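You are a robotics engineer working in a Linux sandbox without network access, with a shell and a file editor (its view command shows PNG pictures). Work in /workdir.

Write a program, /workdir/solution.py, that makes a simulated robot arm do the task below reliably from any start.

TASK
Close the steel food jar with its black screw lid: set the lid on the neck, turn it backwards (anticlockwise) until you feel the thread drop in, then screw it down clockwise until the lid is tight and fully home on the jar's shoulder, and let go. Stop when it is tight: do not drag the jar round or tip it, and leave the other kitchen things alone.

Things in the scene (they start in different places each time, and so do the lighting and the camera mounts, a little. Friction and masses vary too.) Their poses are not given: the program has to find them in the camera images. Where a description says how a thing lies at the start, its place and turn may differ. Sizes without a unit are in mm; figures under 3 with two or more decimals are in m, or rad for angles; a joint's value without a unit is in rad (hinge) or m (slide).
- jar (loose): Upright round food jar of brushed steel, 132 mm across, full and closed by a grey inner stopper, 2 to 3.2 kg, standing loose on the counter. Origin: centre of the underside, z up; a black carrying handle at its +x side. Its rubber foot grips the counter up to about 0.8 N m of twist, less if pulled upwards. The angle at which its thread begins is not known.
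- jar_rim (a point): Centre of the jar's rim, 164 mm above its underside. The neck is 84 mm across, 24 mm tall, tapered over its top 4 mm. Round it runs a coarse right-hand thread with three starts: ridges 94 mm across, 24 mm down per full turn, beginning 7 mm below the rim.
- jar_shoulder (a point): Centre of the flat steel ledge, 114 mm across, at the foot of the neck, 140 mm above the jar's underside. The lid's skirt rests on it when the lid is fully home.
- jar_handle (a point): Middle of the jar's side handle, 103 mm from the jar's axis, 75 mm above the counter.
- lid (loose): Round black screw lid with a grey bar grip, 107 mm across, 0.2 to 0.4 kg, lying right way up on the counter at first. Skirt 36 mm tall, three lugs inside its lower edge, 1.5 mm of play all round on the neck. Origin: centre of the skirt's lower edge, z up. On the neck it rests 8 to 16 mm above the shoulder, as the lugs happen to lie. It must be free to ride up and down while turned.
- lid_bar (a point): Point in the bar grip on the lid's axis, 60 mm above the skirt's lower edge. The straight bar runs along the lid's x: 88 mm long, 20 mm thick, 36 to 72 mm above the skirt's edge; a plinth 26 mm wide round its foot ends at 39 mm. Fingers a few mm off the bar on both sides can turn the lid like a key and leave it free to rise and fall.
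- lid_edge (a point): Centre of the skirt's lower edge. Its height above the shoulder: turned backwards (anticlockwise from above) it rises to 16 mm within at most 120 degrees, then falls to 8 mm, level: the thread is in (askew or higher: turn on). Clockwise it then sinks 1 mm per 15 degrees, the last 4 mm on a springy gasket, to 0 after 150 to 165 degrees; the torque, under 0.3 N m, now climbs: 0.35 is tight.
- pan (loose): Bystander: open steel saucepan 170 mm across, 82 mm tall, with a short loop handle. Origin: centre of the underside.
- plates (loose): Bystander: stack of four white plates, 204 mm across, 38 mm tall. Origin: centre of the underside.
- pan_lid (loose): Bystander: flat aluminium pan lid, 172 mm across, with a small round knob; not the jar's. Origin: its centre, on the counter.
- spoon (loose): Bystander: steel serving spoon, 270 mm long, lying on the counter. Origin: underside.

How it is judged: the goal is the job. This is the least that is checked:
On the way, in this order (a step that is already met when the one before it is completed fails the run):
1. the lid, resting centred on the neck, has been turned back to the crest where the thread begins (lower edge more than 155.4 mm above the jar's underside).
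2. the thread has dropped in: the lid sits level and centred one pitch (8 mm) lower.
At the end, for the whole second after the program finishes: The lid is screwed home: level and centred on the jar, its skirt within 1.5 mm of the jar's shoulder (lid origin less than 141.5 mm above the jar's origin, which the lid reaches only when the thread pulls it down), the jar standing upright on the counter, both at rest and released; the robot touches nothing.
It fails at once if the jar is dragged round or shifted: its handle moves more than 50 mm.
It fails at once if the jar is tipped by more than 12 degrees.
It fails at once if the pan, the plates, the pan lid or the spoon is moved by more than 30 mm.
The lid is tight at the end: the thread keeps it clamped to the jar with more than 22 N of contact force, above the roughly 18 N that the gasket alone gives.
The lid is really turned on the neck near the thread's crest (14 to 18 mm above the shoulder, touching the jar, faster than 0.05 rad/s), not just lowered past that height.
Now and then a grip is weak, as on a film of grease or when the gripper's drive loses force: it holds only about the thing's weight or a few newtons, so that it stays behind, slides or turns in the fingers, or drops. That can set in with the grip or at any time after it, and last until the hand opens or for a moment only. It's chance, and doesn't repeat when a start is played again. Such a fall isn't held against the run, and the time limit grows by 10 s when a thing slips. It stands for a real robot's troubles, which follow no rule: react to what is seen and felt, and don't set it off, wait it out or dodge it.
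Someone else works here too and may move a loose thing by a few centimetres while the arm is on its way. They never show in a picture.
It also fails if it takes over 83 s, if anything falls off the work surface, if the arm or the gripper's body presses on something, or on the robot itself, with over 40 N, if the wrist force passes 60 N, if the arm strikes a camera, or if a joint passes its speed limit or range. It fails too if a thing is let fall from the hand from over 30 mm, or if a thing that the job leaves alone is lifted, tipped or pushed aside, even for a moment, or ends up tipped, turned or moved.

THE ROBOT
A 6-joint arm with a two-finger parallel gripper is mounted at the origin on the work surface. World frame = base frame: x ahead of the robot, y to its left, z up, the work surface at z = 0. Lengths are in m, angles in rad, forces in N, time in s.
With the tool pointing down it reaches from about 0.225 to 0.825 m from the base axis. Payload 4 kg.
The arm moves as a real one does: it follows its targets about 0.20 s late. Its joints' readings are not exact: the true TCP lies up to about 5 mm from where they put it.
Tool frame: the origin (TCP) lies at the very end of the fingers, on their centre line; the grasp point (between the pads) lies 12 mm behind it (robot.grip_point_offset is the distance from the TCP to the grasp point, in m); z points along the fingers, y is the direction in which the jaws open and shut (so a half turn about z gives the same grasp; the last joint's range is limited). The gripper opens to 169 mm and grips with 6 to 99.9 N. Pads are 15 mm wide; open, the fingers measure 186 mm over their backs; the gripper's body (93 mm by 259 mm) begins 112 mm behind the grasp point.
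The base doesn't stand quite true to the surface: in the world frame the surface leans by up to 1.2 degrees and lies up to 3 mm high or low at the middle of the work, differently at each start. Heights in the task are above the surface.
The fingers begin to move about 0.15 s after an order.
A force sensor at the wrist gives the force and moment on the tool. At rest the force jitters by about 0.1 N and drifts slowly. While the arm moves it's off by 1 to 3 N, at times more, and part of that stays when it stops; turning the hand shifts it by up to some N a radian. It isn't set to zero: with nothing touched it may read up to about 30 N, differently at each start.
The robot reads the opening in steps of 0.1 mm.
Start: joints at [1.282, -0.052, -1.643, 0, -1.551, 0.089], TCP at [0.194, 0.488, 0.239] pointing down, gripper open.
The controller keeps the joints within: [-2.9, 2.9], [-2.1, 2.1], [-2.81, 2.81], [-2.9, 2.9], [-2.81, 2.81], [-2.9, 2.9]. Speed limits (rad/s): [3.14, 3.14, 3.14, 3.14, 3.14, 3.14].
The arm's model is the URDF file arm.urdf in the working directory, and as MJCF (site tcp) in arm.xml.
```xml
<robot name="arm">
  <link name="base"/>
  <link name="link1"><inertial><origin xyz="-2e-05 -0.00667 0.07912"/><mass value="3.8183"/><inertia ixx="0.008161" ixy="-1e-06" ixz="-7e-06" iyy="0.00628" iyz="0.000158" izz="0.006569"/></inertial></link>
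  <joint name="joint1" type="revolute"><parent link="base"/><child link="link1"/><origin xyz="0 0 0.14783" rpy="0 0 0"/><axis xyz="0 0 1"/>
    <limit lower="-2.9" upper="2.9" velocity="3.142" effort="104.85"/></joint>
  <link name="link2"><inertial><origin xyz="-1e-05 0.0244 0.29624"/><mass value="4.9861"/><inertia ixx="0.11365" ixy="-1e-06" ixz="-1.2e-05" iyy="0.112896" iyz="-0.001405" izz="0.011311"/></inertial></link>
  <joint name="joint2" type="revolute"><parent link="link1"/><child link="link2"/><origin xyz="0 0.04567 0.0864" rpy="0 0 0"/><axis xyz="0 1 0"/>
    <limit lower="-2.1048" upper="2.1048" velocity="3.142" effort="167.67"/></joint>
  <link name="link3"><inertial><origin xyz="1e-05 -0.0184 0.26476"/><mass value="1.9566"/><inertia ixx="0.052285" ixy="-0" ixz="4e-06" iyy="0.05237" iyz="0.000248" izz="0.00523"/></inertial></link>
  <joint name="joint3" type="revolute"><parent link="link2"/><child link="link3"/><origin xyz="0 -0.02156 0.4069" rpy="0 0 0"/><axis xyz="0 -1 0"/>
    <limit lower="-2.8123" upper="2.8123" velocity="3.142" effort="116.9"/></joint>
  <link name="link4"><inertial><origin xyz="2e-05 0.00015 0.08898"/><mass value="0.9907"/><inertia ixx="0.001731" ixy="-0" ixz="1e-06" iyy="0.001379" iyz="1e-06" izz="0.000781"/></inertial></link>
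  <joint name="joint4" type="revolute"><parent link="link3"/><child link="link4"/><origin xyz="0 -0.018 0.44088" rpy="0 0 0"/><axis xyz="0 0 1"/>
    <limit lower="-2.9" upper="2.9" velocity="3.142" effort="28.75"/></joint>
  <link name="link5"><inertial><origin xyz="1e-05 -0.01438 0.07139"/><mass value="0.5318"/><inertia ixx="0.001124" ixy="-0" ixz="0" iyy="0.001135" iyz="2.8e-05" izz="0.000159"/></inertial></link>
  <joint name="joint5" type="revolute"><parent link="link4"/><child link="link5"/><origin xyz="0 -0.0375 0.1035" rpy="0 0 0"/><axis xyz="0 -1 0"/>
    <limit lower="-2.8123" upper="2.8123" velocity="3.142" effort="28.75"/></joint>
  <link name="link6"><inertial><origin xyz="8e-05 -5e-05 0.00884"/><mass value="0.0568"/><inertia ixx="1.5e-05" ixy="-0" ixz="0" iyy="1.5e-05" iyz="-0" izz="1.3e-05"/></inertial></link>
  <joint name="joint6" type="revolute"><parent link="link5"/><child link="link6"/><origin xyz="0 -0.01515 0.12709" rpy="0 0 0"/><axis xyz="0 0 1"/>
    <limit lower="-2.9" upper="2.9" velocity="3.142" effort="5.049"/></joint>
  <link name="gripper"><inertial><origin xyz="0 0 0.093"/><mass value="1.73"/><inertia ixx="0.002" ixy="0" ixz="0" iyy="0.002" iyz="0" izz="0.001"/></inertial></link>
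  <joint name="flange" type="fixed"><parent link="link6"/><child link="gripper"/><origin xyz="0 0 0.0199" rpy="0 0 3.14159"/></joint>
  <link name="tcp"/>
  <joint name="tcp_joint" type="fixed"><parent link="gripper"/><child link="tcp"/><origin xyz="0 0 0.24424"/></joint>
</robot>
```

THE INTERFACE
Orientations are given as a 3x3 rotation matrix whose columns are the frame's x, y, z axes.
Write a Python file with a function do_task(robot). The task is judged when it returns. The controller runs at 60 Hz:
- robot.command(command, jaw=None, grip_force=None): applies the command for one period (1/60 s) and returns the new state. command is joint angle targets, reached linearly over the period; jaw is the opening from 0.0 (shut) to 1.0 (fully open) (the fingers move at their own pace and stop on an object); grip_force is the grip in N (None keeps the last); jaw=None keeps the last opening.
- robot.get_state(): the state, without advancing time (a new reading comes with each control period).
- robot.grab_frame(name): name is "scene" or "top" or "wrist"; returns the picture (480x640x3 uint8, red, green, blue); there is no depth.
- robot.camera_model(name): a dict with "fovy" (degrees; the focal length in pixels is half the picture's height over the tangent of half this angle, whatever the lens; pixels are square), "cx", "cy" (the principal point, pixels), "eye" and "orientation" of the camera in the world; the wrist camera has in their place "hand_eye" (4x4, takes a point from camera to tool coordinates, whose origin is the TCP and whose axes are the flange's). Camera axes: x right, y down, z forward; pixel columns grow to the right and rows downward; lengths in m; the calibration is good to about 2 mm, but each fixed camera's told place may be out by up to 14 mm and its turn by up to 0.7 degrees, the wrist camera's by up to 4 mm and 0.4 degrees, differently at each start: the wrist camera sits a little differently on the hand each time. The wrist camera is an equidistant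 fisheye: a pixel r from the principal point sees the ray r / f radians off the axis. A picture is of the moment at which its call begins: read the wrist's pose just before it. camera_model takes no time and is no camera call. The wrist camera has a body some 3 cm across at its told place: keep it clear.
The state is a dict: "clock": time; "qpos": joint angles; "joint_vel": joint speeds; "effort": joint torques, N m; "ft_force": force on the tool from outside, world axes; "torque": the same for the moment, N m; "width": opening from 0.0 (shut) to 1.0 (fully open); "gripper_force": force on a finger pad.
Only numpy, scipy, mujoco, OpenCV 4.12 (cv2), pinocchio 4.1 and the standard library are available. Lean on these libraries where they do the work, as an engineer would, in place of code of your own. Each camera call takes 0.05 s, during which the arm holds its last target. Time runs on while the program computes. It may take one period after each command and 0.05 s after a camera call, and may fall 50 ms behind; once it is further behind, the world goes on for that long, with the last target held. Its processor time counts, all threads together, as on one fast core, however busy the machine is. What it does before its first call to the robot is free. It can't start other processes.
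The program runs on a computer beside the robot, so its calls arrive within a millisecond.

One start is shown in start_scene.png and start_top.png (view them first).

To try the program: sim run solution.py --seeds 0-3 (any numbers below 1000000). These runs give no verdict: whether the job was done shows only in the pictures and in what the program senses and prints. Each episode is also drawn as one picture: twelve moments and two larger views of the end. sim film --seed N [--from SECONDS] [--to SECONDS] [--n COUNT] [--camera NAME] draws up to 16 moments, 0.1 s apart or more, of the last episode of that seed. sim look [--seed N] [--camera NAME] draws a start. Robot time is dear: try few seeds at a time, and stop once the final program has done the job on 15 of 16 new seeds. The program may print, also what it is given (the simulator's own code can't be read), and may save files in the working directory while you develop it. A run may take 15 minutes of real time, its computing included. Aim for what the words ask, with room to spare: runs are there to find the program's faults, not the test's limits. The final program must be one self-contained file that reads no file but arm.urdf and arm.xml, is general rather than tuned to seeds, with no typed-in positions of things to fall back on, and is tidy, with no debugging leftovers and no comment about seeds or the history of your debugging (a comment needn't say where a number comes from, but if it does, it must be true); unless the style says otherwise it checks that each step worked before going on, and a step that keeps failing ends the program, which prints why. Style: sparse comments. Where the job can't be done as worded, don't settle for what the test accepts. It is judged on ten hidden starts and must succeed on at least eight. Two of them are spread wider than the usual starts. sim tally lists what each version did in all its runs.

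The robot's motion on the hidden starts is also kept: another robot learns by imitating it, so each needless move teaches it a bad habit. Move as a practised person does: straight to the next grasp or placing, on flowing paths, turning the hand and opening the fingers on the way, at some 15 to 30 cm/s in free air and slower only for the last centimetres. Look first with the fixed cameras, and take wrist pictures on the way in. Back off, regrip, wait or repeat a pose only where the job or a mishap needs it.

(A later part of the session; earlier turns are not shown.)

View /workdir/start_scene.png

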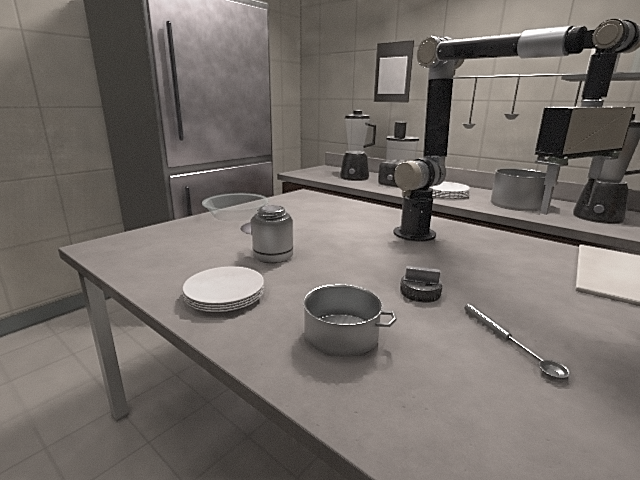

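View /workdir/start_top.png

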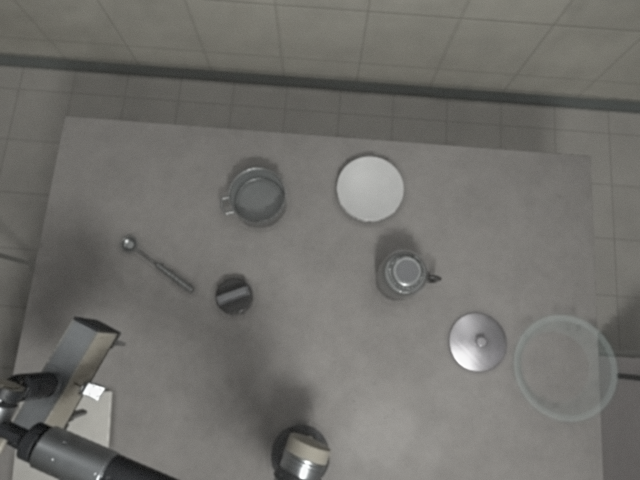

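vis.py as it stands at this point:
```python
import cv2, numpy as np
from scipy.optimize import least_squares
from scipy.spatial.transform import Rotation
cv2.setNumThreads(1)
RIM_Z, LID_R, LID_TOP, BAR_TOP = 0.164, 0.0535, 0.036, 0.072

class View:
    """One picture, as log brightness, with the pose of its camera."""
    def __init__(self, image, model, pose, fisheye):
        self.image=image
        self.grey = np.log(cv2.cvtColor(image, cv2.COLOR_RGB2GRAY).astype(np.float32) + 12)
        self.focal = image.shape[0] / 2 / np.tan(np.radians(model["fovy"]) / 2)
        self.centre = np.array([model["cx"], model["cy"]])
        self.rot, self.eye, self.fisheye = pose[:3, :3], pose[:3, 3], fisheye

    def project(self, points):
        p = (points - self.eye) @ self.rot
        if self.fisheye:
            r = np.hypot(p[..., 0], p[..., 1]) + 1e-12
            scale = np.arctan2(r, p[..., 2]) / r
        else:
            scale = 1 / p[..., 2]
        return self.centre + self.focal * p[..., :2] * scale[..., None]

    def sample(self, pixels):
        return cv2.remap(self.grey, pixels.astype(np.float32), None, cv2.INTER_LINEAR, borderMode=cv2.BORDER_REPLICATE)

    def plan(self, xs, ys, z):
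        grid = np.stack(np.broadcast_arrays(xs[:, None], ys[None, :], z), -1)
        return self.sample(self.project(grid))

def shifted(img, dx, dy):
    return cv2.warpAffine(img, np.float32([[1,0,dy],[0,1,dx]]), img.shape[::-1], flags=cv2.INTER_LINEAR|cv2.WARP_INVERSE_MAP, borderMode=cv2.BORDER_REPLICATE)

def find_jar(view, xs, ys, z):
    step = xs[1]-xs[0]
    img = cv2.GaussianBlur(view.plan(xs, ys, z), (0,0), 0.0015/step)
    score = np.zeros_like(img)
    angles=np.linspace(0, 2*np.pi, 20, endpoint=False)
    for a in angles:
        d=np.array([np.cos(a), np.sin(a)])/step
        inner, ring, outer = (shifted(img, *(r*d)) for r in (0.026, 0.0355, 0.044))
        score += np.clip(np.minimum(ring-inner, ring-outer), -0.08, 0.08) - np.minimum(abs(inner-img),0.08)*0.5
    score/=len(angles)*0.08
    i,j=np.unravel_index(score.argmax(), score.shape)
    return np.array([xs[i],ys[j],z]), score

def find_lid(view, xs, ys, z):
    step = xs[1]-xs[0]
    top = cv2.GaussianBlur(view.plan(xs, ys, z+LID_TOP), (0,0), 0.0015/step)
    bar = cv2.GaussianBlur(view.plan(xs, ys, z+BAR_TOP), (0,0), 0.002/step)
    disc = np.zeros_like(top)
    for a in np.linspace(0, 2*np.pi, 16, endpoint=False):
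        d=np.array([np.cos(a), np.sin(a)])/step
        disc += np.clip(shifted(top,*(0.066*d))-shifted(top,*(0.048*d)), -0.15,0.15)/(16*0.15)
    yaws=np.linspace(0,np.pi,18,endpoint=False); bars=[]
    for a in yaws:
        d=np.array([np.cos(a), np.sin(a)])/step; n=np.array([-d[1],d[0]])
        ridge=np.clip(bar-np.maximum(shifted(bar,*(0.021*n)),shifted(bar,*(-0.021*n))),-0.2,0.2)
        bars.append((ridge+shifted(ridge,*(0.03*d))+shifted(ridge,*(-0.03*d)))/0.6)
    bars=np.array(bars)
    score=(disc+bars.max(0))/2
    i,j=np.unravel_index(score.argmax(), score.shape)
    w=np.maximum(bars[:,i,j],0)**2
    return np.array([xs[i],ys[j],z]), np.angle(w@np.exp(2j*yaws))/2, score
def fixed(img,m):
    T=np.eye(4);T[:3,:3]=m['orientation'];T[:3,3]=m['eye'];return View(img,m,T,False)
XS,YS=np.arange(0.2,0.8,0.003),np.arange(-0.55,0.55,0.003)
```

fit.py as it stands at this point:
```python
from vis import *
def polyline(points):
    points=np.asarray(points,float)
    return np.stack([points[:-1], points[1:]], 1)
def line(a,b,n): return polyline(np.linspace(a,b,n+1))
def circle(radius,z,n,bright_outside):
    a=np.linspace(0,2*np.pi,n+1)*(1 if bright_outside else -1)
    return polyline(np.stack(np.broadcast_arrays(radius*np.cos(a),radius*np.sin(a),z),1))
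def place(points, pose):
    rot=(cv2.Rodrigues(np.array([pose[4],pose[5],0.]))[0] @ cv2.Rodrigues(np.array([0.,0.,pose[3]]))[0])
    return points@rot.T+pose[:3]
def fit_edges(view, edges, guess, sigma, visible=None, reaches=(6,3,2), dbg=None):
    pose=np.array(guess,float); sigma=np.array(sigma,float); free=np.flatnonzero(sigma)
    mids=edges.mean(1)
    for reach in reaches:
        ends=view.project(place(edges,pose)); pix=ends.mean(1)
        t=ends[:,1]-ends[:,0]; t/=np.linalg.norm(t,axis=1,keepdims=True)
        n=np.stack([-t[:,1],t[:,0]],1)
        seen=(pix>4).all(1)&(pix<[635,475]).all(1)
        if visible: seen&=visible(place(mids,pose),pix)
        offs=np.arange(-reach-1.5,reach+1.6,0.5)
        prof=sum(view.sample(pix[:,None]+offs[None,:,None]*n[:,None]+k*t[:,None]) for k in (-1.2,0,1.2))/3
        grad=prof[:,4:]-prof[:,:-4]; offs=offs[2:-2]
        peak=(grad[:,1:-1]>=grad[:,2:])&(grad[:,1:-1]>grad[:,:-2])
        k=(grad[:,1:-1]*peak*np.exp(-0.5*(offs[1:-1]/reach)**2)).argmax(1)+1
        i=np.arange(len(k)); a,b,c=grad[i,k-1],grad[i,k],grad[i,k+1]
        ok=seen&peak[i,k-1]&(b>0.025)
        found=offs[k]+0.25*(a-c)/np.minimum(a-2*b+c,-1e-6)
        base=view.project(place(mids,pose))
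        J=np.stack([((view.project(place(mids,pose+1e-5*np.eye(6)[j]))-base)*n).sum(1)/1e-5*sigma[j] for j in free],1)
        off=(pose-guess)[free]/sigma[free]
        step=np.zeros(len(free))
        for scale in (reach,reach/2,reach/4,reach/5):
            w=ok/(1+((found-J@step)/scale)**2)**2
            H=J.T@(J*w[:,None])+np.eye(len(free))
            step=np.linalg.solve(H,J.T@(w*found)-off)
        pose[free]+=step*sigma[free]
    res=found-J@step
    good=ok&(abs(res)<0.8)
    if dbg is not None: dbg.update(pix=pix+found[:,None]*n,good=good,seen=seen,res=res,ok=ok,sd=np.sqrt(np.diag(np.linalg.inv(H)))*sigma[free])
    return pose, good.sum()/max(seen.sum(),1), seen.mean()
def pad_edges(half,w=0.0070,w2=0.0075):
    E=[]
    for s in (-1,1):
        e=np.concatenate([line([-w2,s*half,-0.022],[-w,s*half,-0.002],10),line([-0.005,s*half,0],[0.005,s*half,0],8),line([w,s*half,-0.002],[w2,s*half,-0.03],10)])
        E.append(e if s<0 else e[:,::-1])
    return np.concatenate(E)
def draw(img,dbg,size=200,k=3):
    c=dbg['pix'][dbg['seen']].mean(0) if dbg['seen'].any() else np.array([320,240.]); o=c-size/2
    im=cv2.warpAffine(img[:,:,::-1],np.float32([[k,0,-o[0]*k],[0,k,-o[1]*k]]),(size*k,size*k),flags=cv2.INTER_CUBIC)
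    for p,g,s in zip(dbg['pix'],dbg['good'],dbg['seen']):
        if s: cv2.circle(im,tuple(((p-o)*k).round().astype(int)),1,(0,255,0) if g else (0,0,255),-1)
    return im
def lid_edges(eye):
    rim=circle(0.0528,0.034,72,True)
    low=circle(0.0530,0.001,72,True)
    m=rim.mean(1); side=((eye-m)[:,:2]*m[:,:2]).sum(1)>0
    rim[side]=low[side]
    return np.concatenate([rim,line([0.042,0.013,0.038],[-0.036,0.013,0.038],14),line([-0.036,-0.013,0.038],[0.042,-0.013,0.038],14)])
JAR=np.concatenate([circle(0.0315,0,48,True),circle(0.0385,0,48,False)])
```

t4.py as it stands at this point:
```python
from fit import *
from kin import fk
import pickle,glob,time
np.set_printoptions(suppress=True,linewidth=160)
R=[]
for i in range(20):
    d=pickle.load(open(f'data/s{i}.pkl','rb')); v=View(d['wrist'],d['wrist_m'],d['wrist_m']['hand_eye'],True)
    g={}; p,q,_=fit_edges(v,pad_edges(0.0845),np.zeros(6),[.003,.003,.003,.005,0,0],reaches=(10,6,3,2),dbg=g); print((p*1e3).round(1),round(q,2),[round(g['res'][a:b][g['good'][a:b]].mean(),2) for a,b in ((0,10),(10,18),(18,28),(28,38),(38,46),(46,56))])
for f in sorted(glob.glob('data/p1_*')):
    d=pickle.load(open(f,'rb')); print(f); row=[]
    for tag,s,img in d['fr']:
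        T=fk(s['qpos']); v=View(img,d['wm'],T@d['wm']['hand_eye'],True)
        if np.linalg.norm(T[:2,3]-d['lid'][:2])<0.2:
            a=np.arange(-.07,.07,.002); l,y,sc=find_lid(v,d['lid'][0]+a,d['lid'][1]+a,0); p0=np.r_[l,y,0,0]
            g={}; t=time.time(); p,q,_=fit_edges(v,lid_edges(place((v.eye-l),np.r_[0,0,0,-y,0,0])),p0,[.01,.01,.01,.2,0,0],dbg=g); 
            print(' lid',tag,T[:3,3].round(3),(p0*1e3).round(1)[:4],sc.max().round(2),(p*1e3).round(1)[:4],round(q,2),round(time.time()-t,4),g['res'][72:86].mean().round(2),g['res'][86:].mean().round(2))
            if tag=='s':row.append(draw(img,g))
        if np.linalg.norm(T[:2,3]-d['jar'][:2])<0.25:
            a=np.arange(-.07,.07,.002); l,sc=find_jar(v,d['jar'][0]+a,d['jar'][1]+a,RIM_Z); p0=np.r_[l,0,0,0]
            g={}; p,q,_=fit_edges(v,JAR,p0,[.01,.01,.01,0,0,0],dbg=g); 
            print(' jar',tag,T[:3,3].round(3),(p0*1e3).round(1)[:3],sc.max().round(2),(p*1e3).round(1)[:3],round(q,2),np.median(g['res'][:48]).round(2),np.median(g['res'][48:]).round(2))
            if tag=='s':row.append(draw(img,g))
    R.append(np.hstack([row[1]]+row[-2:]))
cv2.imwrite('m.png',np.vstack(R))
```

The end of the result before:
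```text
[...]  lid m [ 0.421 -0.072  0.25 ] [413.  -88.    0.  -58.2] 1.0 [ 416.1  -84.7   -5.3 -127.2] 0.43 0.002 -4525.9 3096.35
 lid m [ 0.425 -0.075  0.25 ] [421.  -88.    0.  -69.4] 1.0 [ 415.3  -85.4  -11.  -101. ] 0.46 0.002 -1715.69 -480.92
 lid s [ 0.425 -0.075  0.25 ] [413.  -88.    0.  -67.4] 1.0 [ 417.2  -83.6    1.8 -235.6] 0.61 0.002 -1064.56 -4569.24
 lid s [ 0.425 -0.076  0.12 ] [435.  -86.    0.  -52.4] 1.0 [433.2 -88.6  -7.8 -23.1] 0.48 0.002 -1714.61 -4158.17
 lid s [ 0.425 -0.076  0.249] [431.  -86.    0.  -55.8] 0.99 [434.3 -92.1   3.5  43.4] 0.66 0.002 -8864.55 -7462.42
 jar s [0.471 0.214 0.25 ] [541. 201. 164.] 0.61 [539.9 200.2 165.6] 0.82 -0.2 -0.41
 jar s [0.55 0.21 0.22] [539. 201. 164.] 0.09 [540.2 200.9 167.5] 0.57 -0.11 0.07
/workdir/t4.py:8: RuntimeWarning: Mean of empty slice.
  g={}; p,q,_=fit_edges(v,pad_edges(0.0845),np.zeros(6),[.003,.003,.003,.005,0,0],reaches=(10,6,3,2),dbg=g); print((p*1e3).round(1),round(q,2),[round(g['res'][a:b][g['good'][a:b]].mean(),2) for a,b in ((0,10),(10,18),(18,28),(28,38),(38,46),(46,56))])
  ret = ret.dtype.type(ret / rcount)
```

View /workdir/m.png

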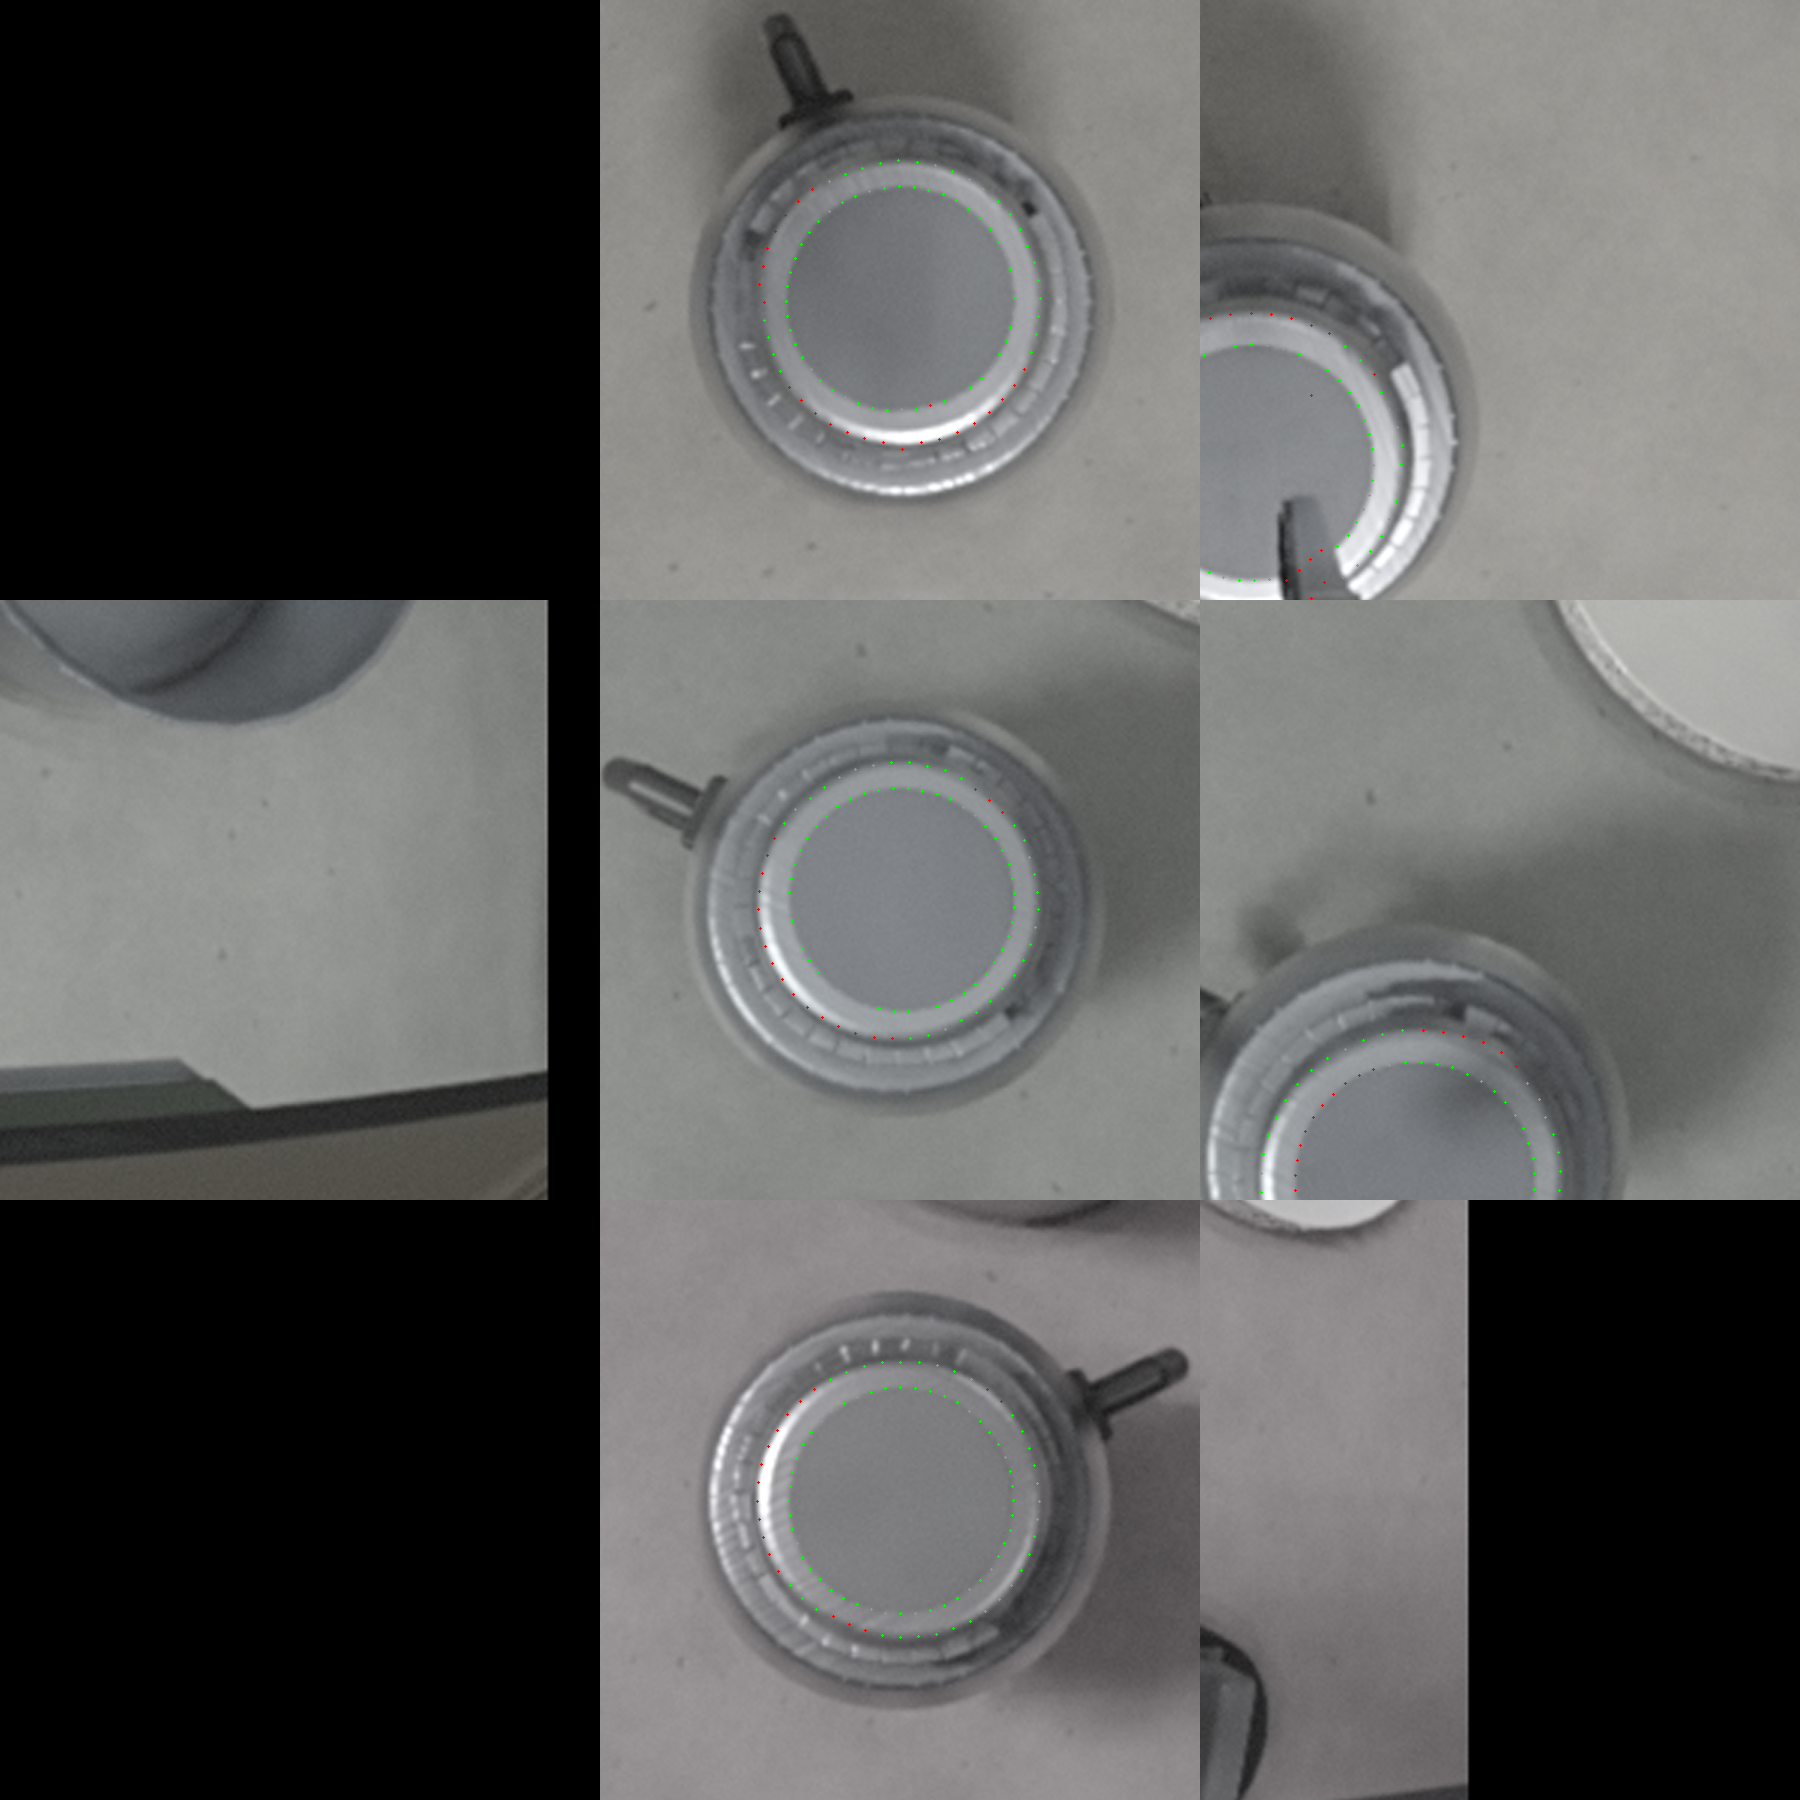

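```bash
cd /workdir; python - <<'E'
s=open('vis.py').read()
s=s.replace("np.log(cv2.cvtColor(image, cv2.COLOR_RGB2GRAY).astype(np.float32) + 12)","cv2.cvtColor(image, cv2.COLOR_RGB2GRAY).astype(np.float32) + 12").replace("return self.sample(self.project(grid))","return np.log(self.sample(self.project(grid)))")
open('vis.py','w').write(s)
s=open('fit.py').read()
s=s.replace("grad=prof[:,4:]-prof[:,:-4];","grad=(prof[:,4:]-prof[:,:-4])/prof.mean(1,keepdims=True);")
s=s.replace("found=offs[k]+0.25*(a-c)/np.minimum(a-2*b+c,-1e-6)","found=offs[k]+ok*0.25*(a-c)/np.minimum(a-2*b+c,-1e-6)")
s=s.replace("line([0.042,0.013,0.038],[-0.036,0.013,0.038],14),line([-0.036,-0.013,0.038],[0.042,-0.013,0.038],14)","line([-0.036,0.013,0.038],[0.042,0.013,0.038],14),line([0.042,-0.013,0.038],[-0.036,-0.013,0.038],14)")
s=s.replace("circle(0.0385,0,48,False)","circle(0.0383,0,24,False)")
open('fit.py','w').write(s)
s=open('t4.py').read()
s=s.replace("print((p*1e3).round(1),round(q,2),[round(g['res'][a:b][g['good'][a:b]].mean(),2) for a,b in ((0,10),(10,18),(18,28),(28,38),(38,46),(46,56))])","print((p*1e3).round(1),round(q,2))")
s=s.replace("        if np.linalg.norm(T[:2,3]-d['lid']","        g={}; p,q,_=fit_edges(View(img,d['wm'],d['wm']['hand_eye'],True),pad_edges(0.0845*s['width']),np.zeros(6),[.003,.003,.003,.005,0,0],reaches=(10,6,3,2),dbg=g); print('pad',round(s['width'],2),(p*1e3).round(1),round(q,2))\n        if np.linalg.norm(T[:2,3]-d['lid']")
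open('t4.py','w').write(s)
E
python t4.py
```

View /workdir/m.png

```text
[-1.4  3.1 -3.8 -4.3  0.   0. ] 0.84
[-2.1  3.2 -1.9  0.5  0.   0. ] 0.96
[ 0.6  2.2 -4.5 -2.   0.   0. ] 0.91
[-0.9 -0.5 -3.3 -3.8  0.   0. ] 0.79
[ 1.7  2.4  0.1 -5.3  0.   0. ] 0.89
[ 3.5  3.3 -1.3 -1.4  0.   0. ] 0.86
[ 0.4  3.4 -5.7 -4.1  0.   0. ] 0.84
[ 0.2  1.5 -3.8 -3.7  0.   0. ] 0.98
[-0.3  1.3 -3.6  0.3  0.   0. ] 0.98
[-1.2 -0.5 -0.9 -4.2  0.   0. ] 0.91
[ 1.   4.1 -3.6 -2.3  0.   0. ] 0.95
[-2.2  4.1 -1.1 -1.1  0.   0. ] 0.91
[ 1.9  1.7 -5.3 -2.   0.   0. ] 0.95
[ 0.8  4.7 -4.2 -0.8  0.   0. ] 0.98
[-0.7  3.  -3.3 -2.4  0.   0. ] 0.86
[ 0.8 -1.5 -5.3 -2.9  0.   0. ] 0.96
[-1.4  1.9 -4.5 -0.4  0.   0. ] 0.93
[ 2.8  1.9 -5.3  1.2  0.   0. ] 0.95
[-1.5  2.9 -5.3 -0.9  0.   0. ] 0.96
[ 0.2  0.3 -2.8  1.1  0.   0. ] 1.0
data/p1_13be.pkl
pad 0.79 [-1.2  3.3 -3.9 -4.9  0.   0. ] 0.91
pad 0.4 [-0.1  3.4 -3.  -0.7  0.   0. ] 0.38
pad 0.4 [ 0.7  3.1 -3.1 -0.6  0.   0. ] 0.5
 jar m [0.297 0.245 0.245] [504. 115. 164.] 0.85 [503.3 114.9 168.5] 0.78 -0.03 -0.27
pad 0.4 [ 0.8  3.1 -2.7 -0.6  0.   0. ] 0.43
 jar m [0.386 0.02  0.246] [500. 121. 164.] 0.86 [499.2 118.7 167.9] 0.74 0.02 -1.59
pad 0.4 [ 0.3  3.3 -2.6 -0.6  0.   0. ] 0.34
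 lid m [ 0.452 -0.159  0.25 ] [  478.   -239.      0.  -1242.3] 0.99 [  483.   -232.7     8.6 -1231. ] 0.78 0.0021 0.65 0.54
pad 0.4 [ 0.4  3.2 -2.9 -0.9  0.   0. ] 0.43
 lid m [ 0.478 -0.229  0.25 ] [  478.   -239.      0.  -1240.4] 1.0 [  482.7  -233.4     7.9 -1228.4] 0.83 0.0021 1.05 0.13
pad 0.4 [ 0.5  3.1 -2.9 -0.7  0.   0. ] 0.41
 lid m [ 0.482 -0.234  0.25 ] [  478.   -239.      0.  -1228.1] 1.0 [  482.7  -233.4     7.5 -1231.3] 0.84 0.0021 0.85 0.34
pad 0.4 [ 0.3  3.3 -2.9 -0.6  0.   0. ] 0.38
 lid s [ 0.483 -0.233  0.25 ] [  478.   -239.      0.  -1230.9] 1.0 [  482.7  -233.4     7.6 -1227.8] 0.83 0.0021 0.78 0.34
pad 0.4 [ 1.8  2.9 -1.9  0.2  0.   0. ] 0.55
 lid s [ 0.482 -0.235  0.12 ] [  488.   -239.      0.  -1219.3] 1.0 [  484.3  -238.1    -2.9 -1230.2] 0.46 0.0021 0.12 0.09
pad 0.12 [7.8 2.5 0.  0.1 0.  0. ] 0.34
 lid s [ 0.482 -0.235  0.249] [  478.   -239.      0.  -1235.8] 1.0 [  482.6  -233.3     7.2 -1247.4] 0.7 0.0021 0.63 0.26
pad 0.12 [7.3 2.5 0.  0.1 0.  0. ] 0.29
 jar s [0.481 0.195 0.25 ] [500. 117. 164.] 0.66 [500.2 119.  166.1] 0.79 -0.04 -0.85
pad 0.12 [-1.3  2.8 -0.7 -0.5  0.   0. ] 0.55
 jar s [0.506 0.12  0.22 ] [500. 121. 164.] 0.34 [498.9 120.2 165.9] 0.68 -0.01 -0.39
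data/p1_22c7.pkl
pad 0.79 [-0.7 -0.3 -3.7 -3.2  0.   0. ] 0.75
pad 0.4 [ 0.3 -0.5 -3.4 -0.5  0.   0. ] 0.5
pad 0.4 [ 0.1 -0.4 -3.4 -0.8  0.   0. ] 0.62
pad 0.4 [ 0.3 -0.4 -3.4 -0.9  0.   0. ] 0.54
 lid m [0.447 0.352 0.246] [598.  264.    0.  376.1] 0.95 [595.3 266.4   5.6 387.1] 0.81 0.0021 -0.01 -0.28
pad 0.4 [-0.2 -0.2 -0.6  0.   0.   0. ] 0.52
 lid m [0.545 0.298 0.249] [598.  262.    0.  386.4] 0.97 [596.2 265.3   8.1 378.1] 0.9 0.0021 0.03 -0.61
pad 0.4 [ 1.5 -0.8 -2.4 -0.3  0.   0. ] 0.54
 lid m [0.581 0.279 0.25 ] [598.  260.    0.  385.7] 0.98 [596.6 264.9   8.8 375.5] 0.87 0.002 0.37 0.58
pad 0.4 [ 1.4 -0.8 -2.4 -0.3  0.   0. ] 0.54
 lid m [0.582 0.279 0.25 ] [598. 260.   0. 386.] 0.98 [596.8 265.    9.2 375.9] 0.8 0.002 0.39 1.07
pad 0.4 [ 1.4 -0.8 -2.4 -0.4  0.   0. ] 0.52
 lid s [0.582 0.279 0.25 ] [598.  260.    0.  385.6] 0.98 [596.8 264.9   9.1 374. ] 0.89 0.002 0.36 0.99
pad 0.4 [-0.5 -0.4 -4.1 -1.   0.   0. ] 0.61
 lid s [0.584 0.278 0.121] [600. 266.   0. 362.] 0.97 [596.7 265.2   6.  379.6] 0.89 0.0021 0.23 0.39
pad 0.12 [-2.2 -1.   0.  -0.   0.   0. ] 0.59
 lid s [0.584 0.278 0.249] [598.  260.    0.  379.4] 0.93 [596.7 264.9   8.8 375.8] 0.81 0.0021 0.28 0.49
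pad 0.12 [-2.2 -1.1  0.6  0.1  0.   0. ] 0.59
 jar s [ 0.411 -0.157  0.25 ] [ 491. -147.  164.] 0.87 [ 492.5 -148.   162.7] 0.85 0.02 -0.26
pad 0.12 [ 1.9 -1.2  0.5  0.1  0.   0. ] 0.32
 jar s [ 0.484 -0.127  0.22 ] [ 491. -147.  164.] 0.67 [ 491.8 -148.8  164.1] 0.71 -0.02 -0.56
data/p1_989d.pkl
pad 0.79 [-1.3  3.3 -3.6 -0.6  0.   0. ] 0.91
pad 0.4 [-1.2  3.2 -1.5 -0.3  0.   0. ] 0.71
pad 0.4 [-1.3  3.2 -2.  -0.6  0.   0. ] 0.73
pad 0.4 [-1.2  3.2 -1.9 -0.7  0.   0. ] 0.7
 jar m [0.349 0.122 0.247] [547. 199. 164.] 0.38 [539.6 196.8 174.6] 0.56 0.52 -2.46
pad 0.4 [-0.9  3.2 -2.1 -0.8  0.   0. ] 0.7
 lid m [ 0.4   -0.018  0.248] [413.  -86.    0.  -59.1] 1.0 [418.2 -83.4   4.1 -58.5] 0.79 0.0021 -0.21 -2.01
pad 0.4 [-1.3  3.2 -2.  -0.6  0.   0. ] 0.68
 lid m [ 0.421 -0.072  0.25 ] [413.  -88.    0.  -58.3] 1.0 [418.2 -83.3   4.9 -35.4] 0.77 0.0021 0.09 0.46
pad 0.4 [-1.1  3.1 -1.9 -0.8  0.   0. ] 0.68
 lid m [ 0.425 -0.075  0.25 ] [421.  -88.    0.  -69.5] 1.0 [417.8 -83.2   3.6 -43.3] 0.75 0.0021 0.11 0.84
pad 0.4 [-1.   3.1 -1.8 -0.7  0.   0. ] 0.66
 lid s [ 0.425 -0.075  0.25 ] [413.  -88.    0.  -67.3] 1.0 [417.9 -83.2   4.  -57.3] 0.7 0.0021 0.09 0.97
pad 0.4 [-1.5  3.2 -2.9 -0.3  0.   0. ] 0.73
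 lid s [ 0.425 -0.076  0.12 ] [435.  -86.    0.  -52.8] 1.0 [434.5 -90.7   1.2 -10. ] 0.61 0.0021 -1.24 1.01
pad 0.12 [-2.4  2.8 -0.2 -0.4  0.   0. ] 0.57
 lid s [ 0.425 -0.076  0.249] [431. -86.   0. -56.] 0.99 [434.5 -91.9   4.6 -57.9] 0.93 0.0021 0.06 0.44
pad 0.12 [-2.4  2.8 -0.1 -0.3  0.   0. ] 0.61
 jar s [0.471 0.214 0.25 ] [541. 201. 164.] 0.61 [539.8 200.1 164.7] 0.82 -0.05 -0.91
pad 0.12 [-3.   2.7  0.6 -0.2  0.   0. ] 0.62
 jar s [0.55 0.21 0.22] [539. 201. 164.] 0.1 [539.8 200.7 167. ] 0.53 -0.14 -0.33
```

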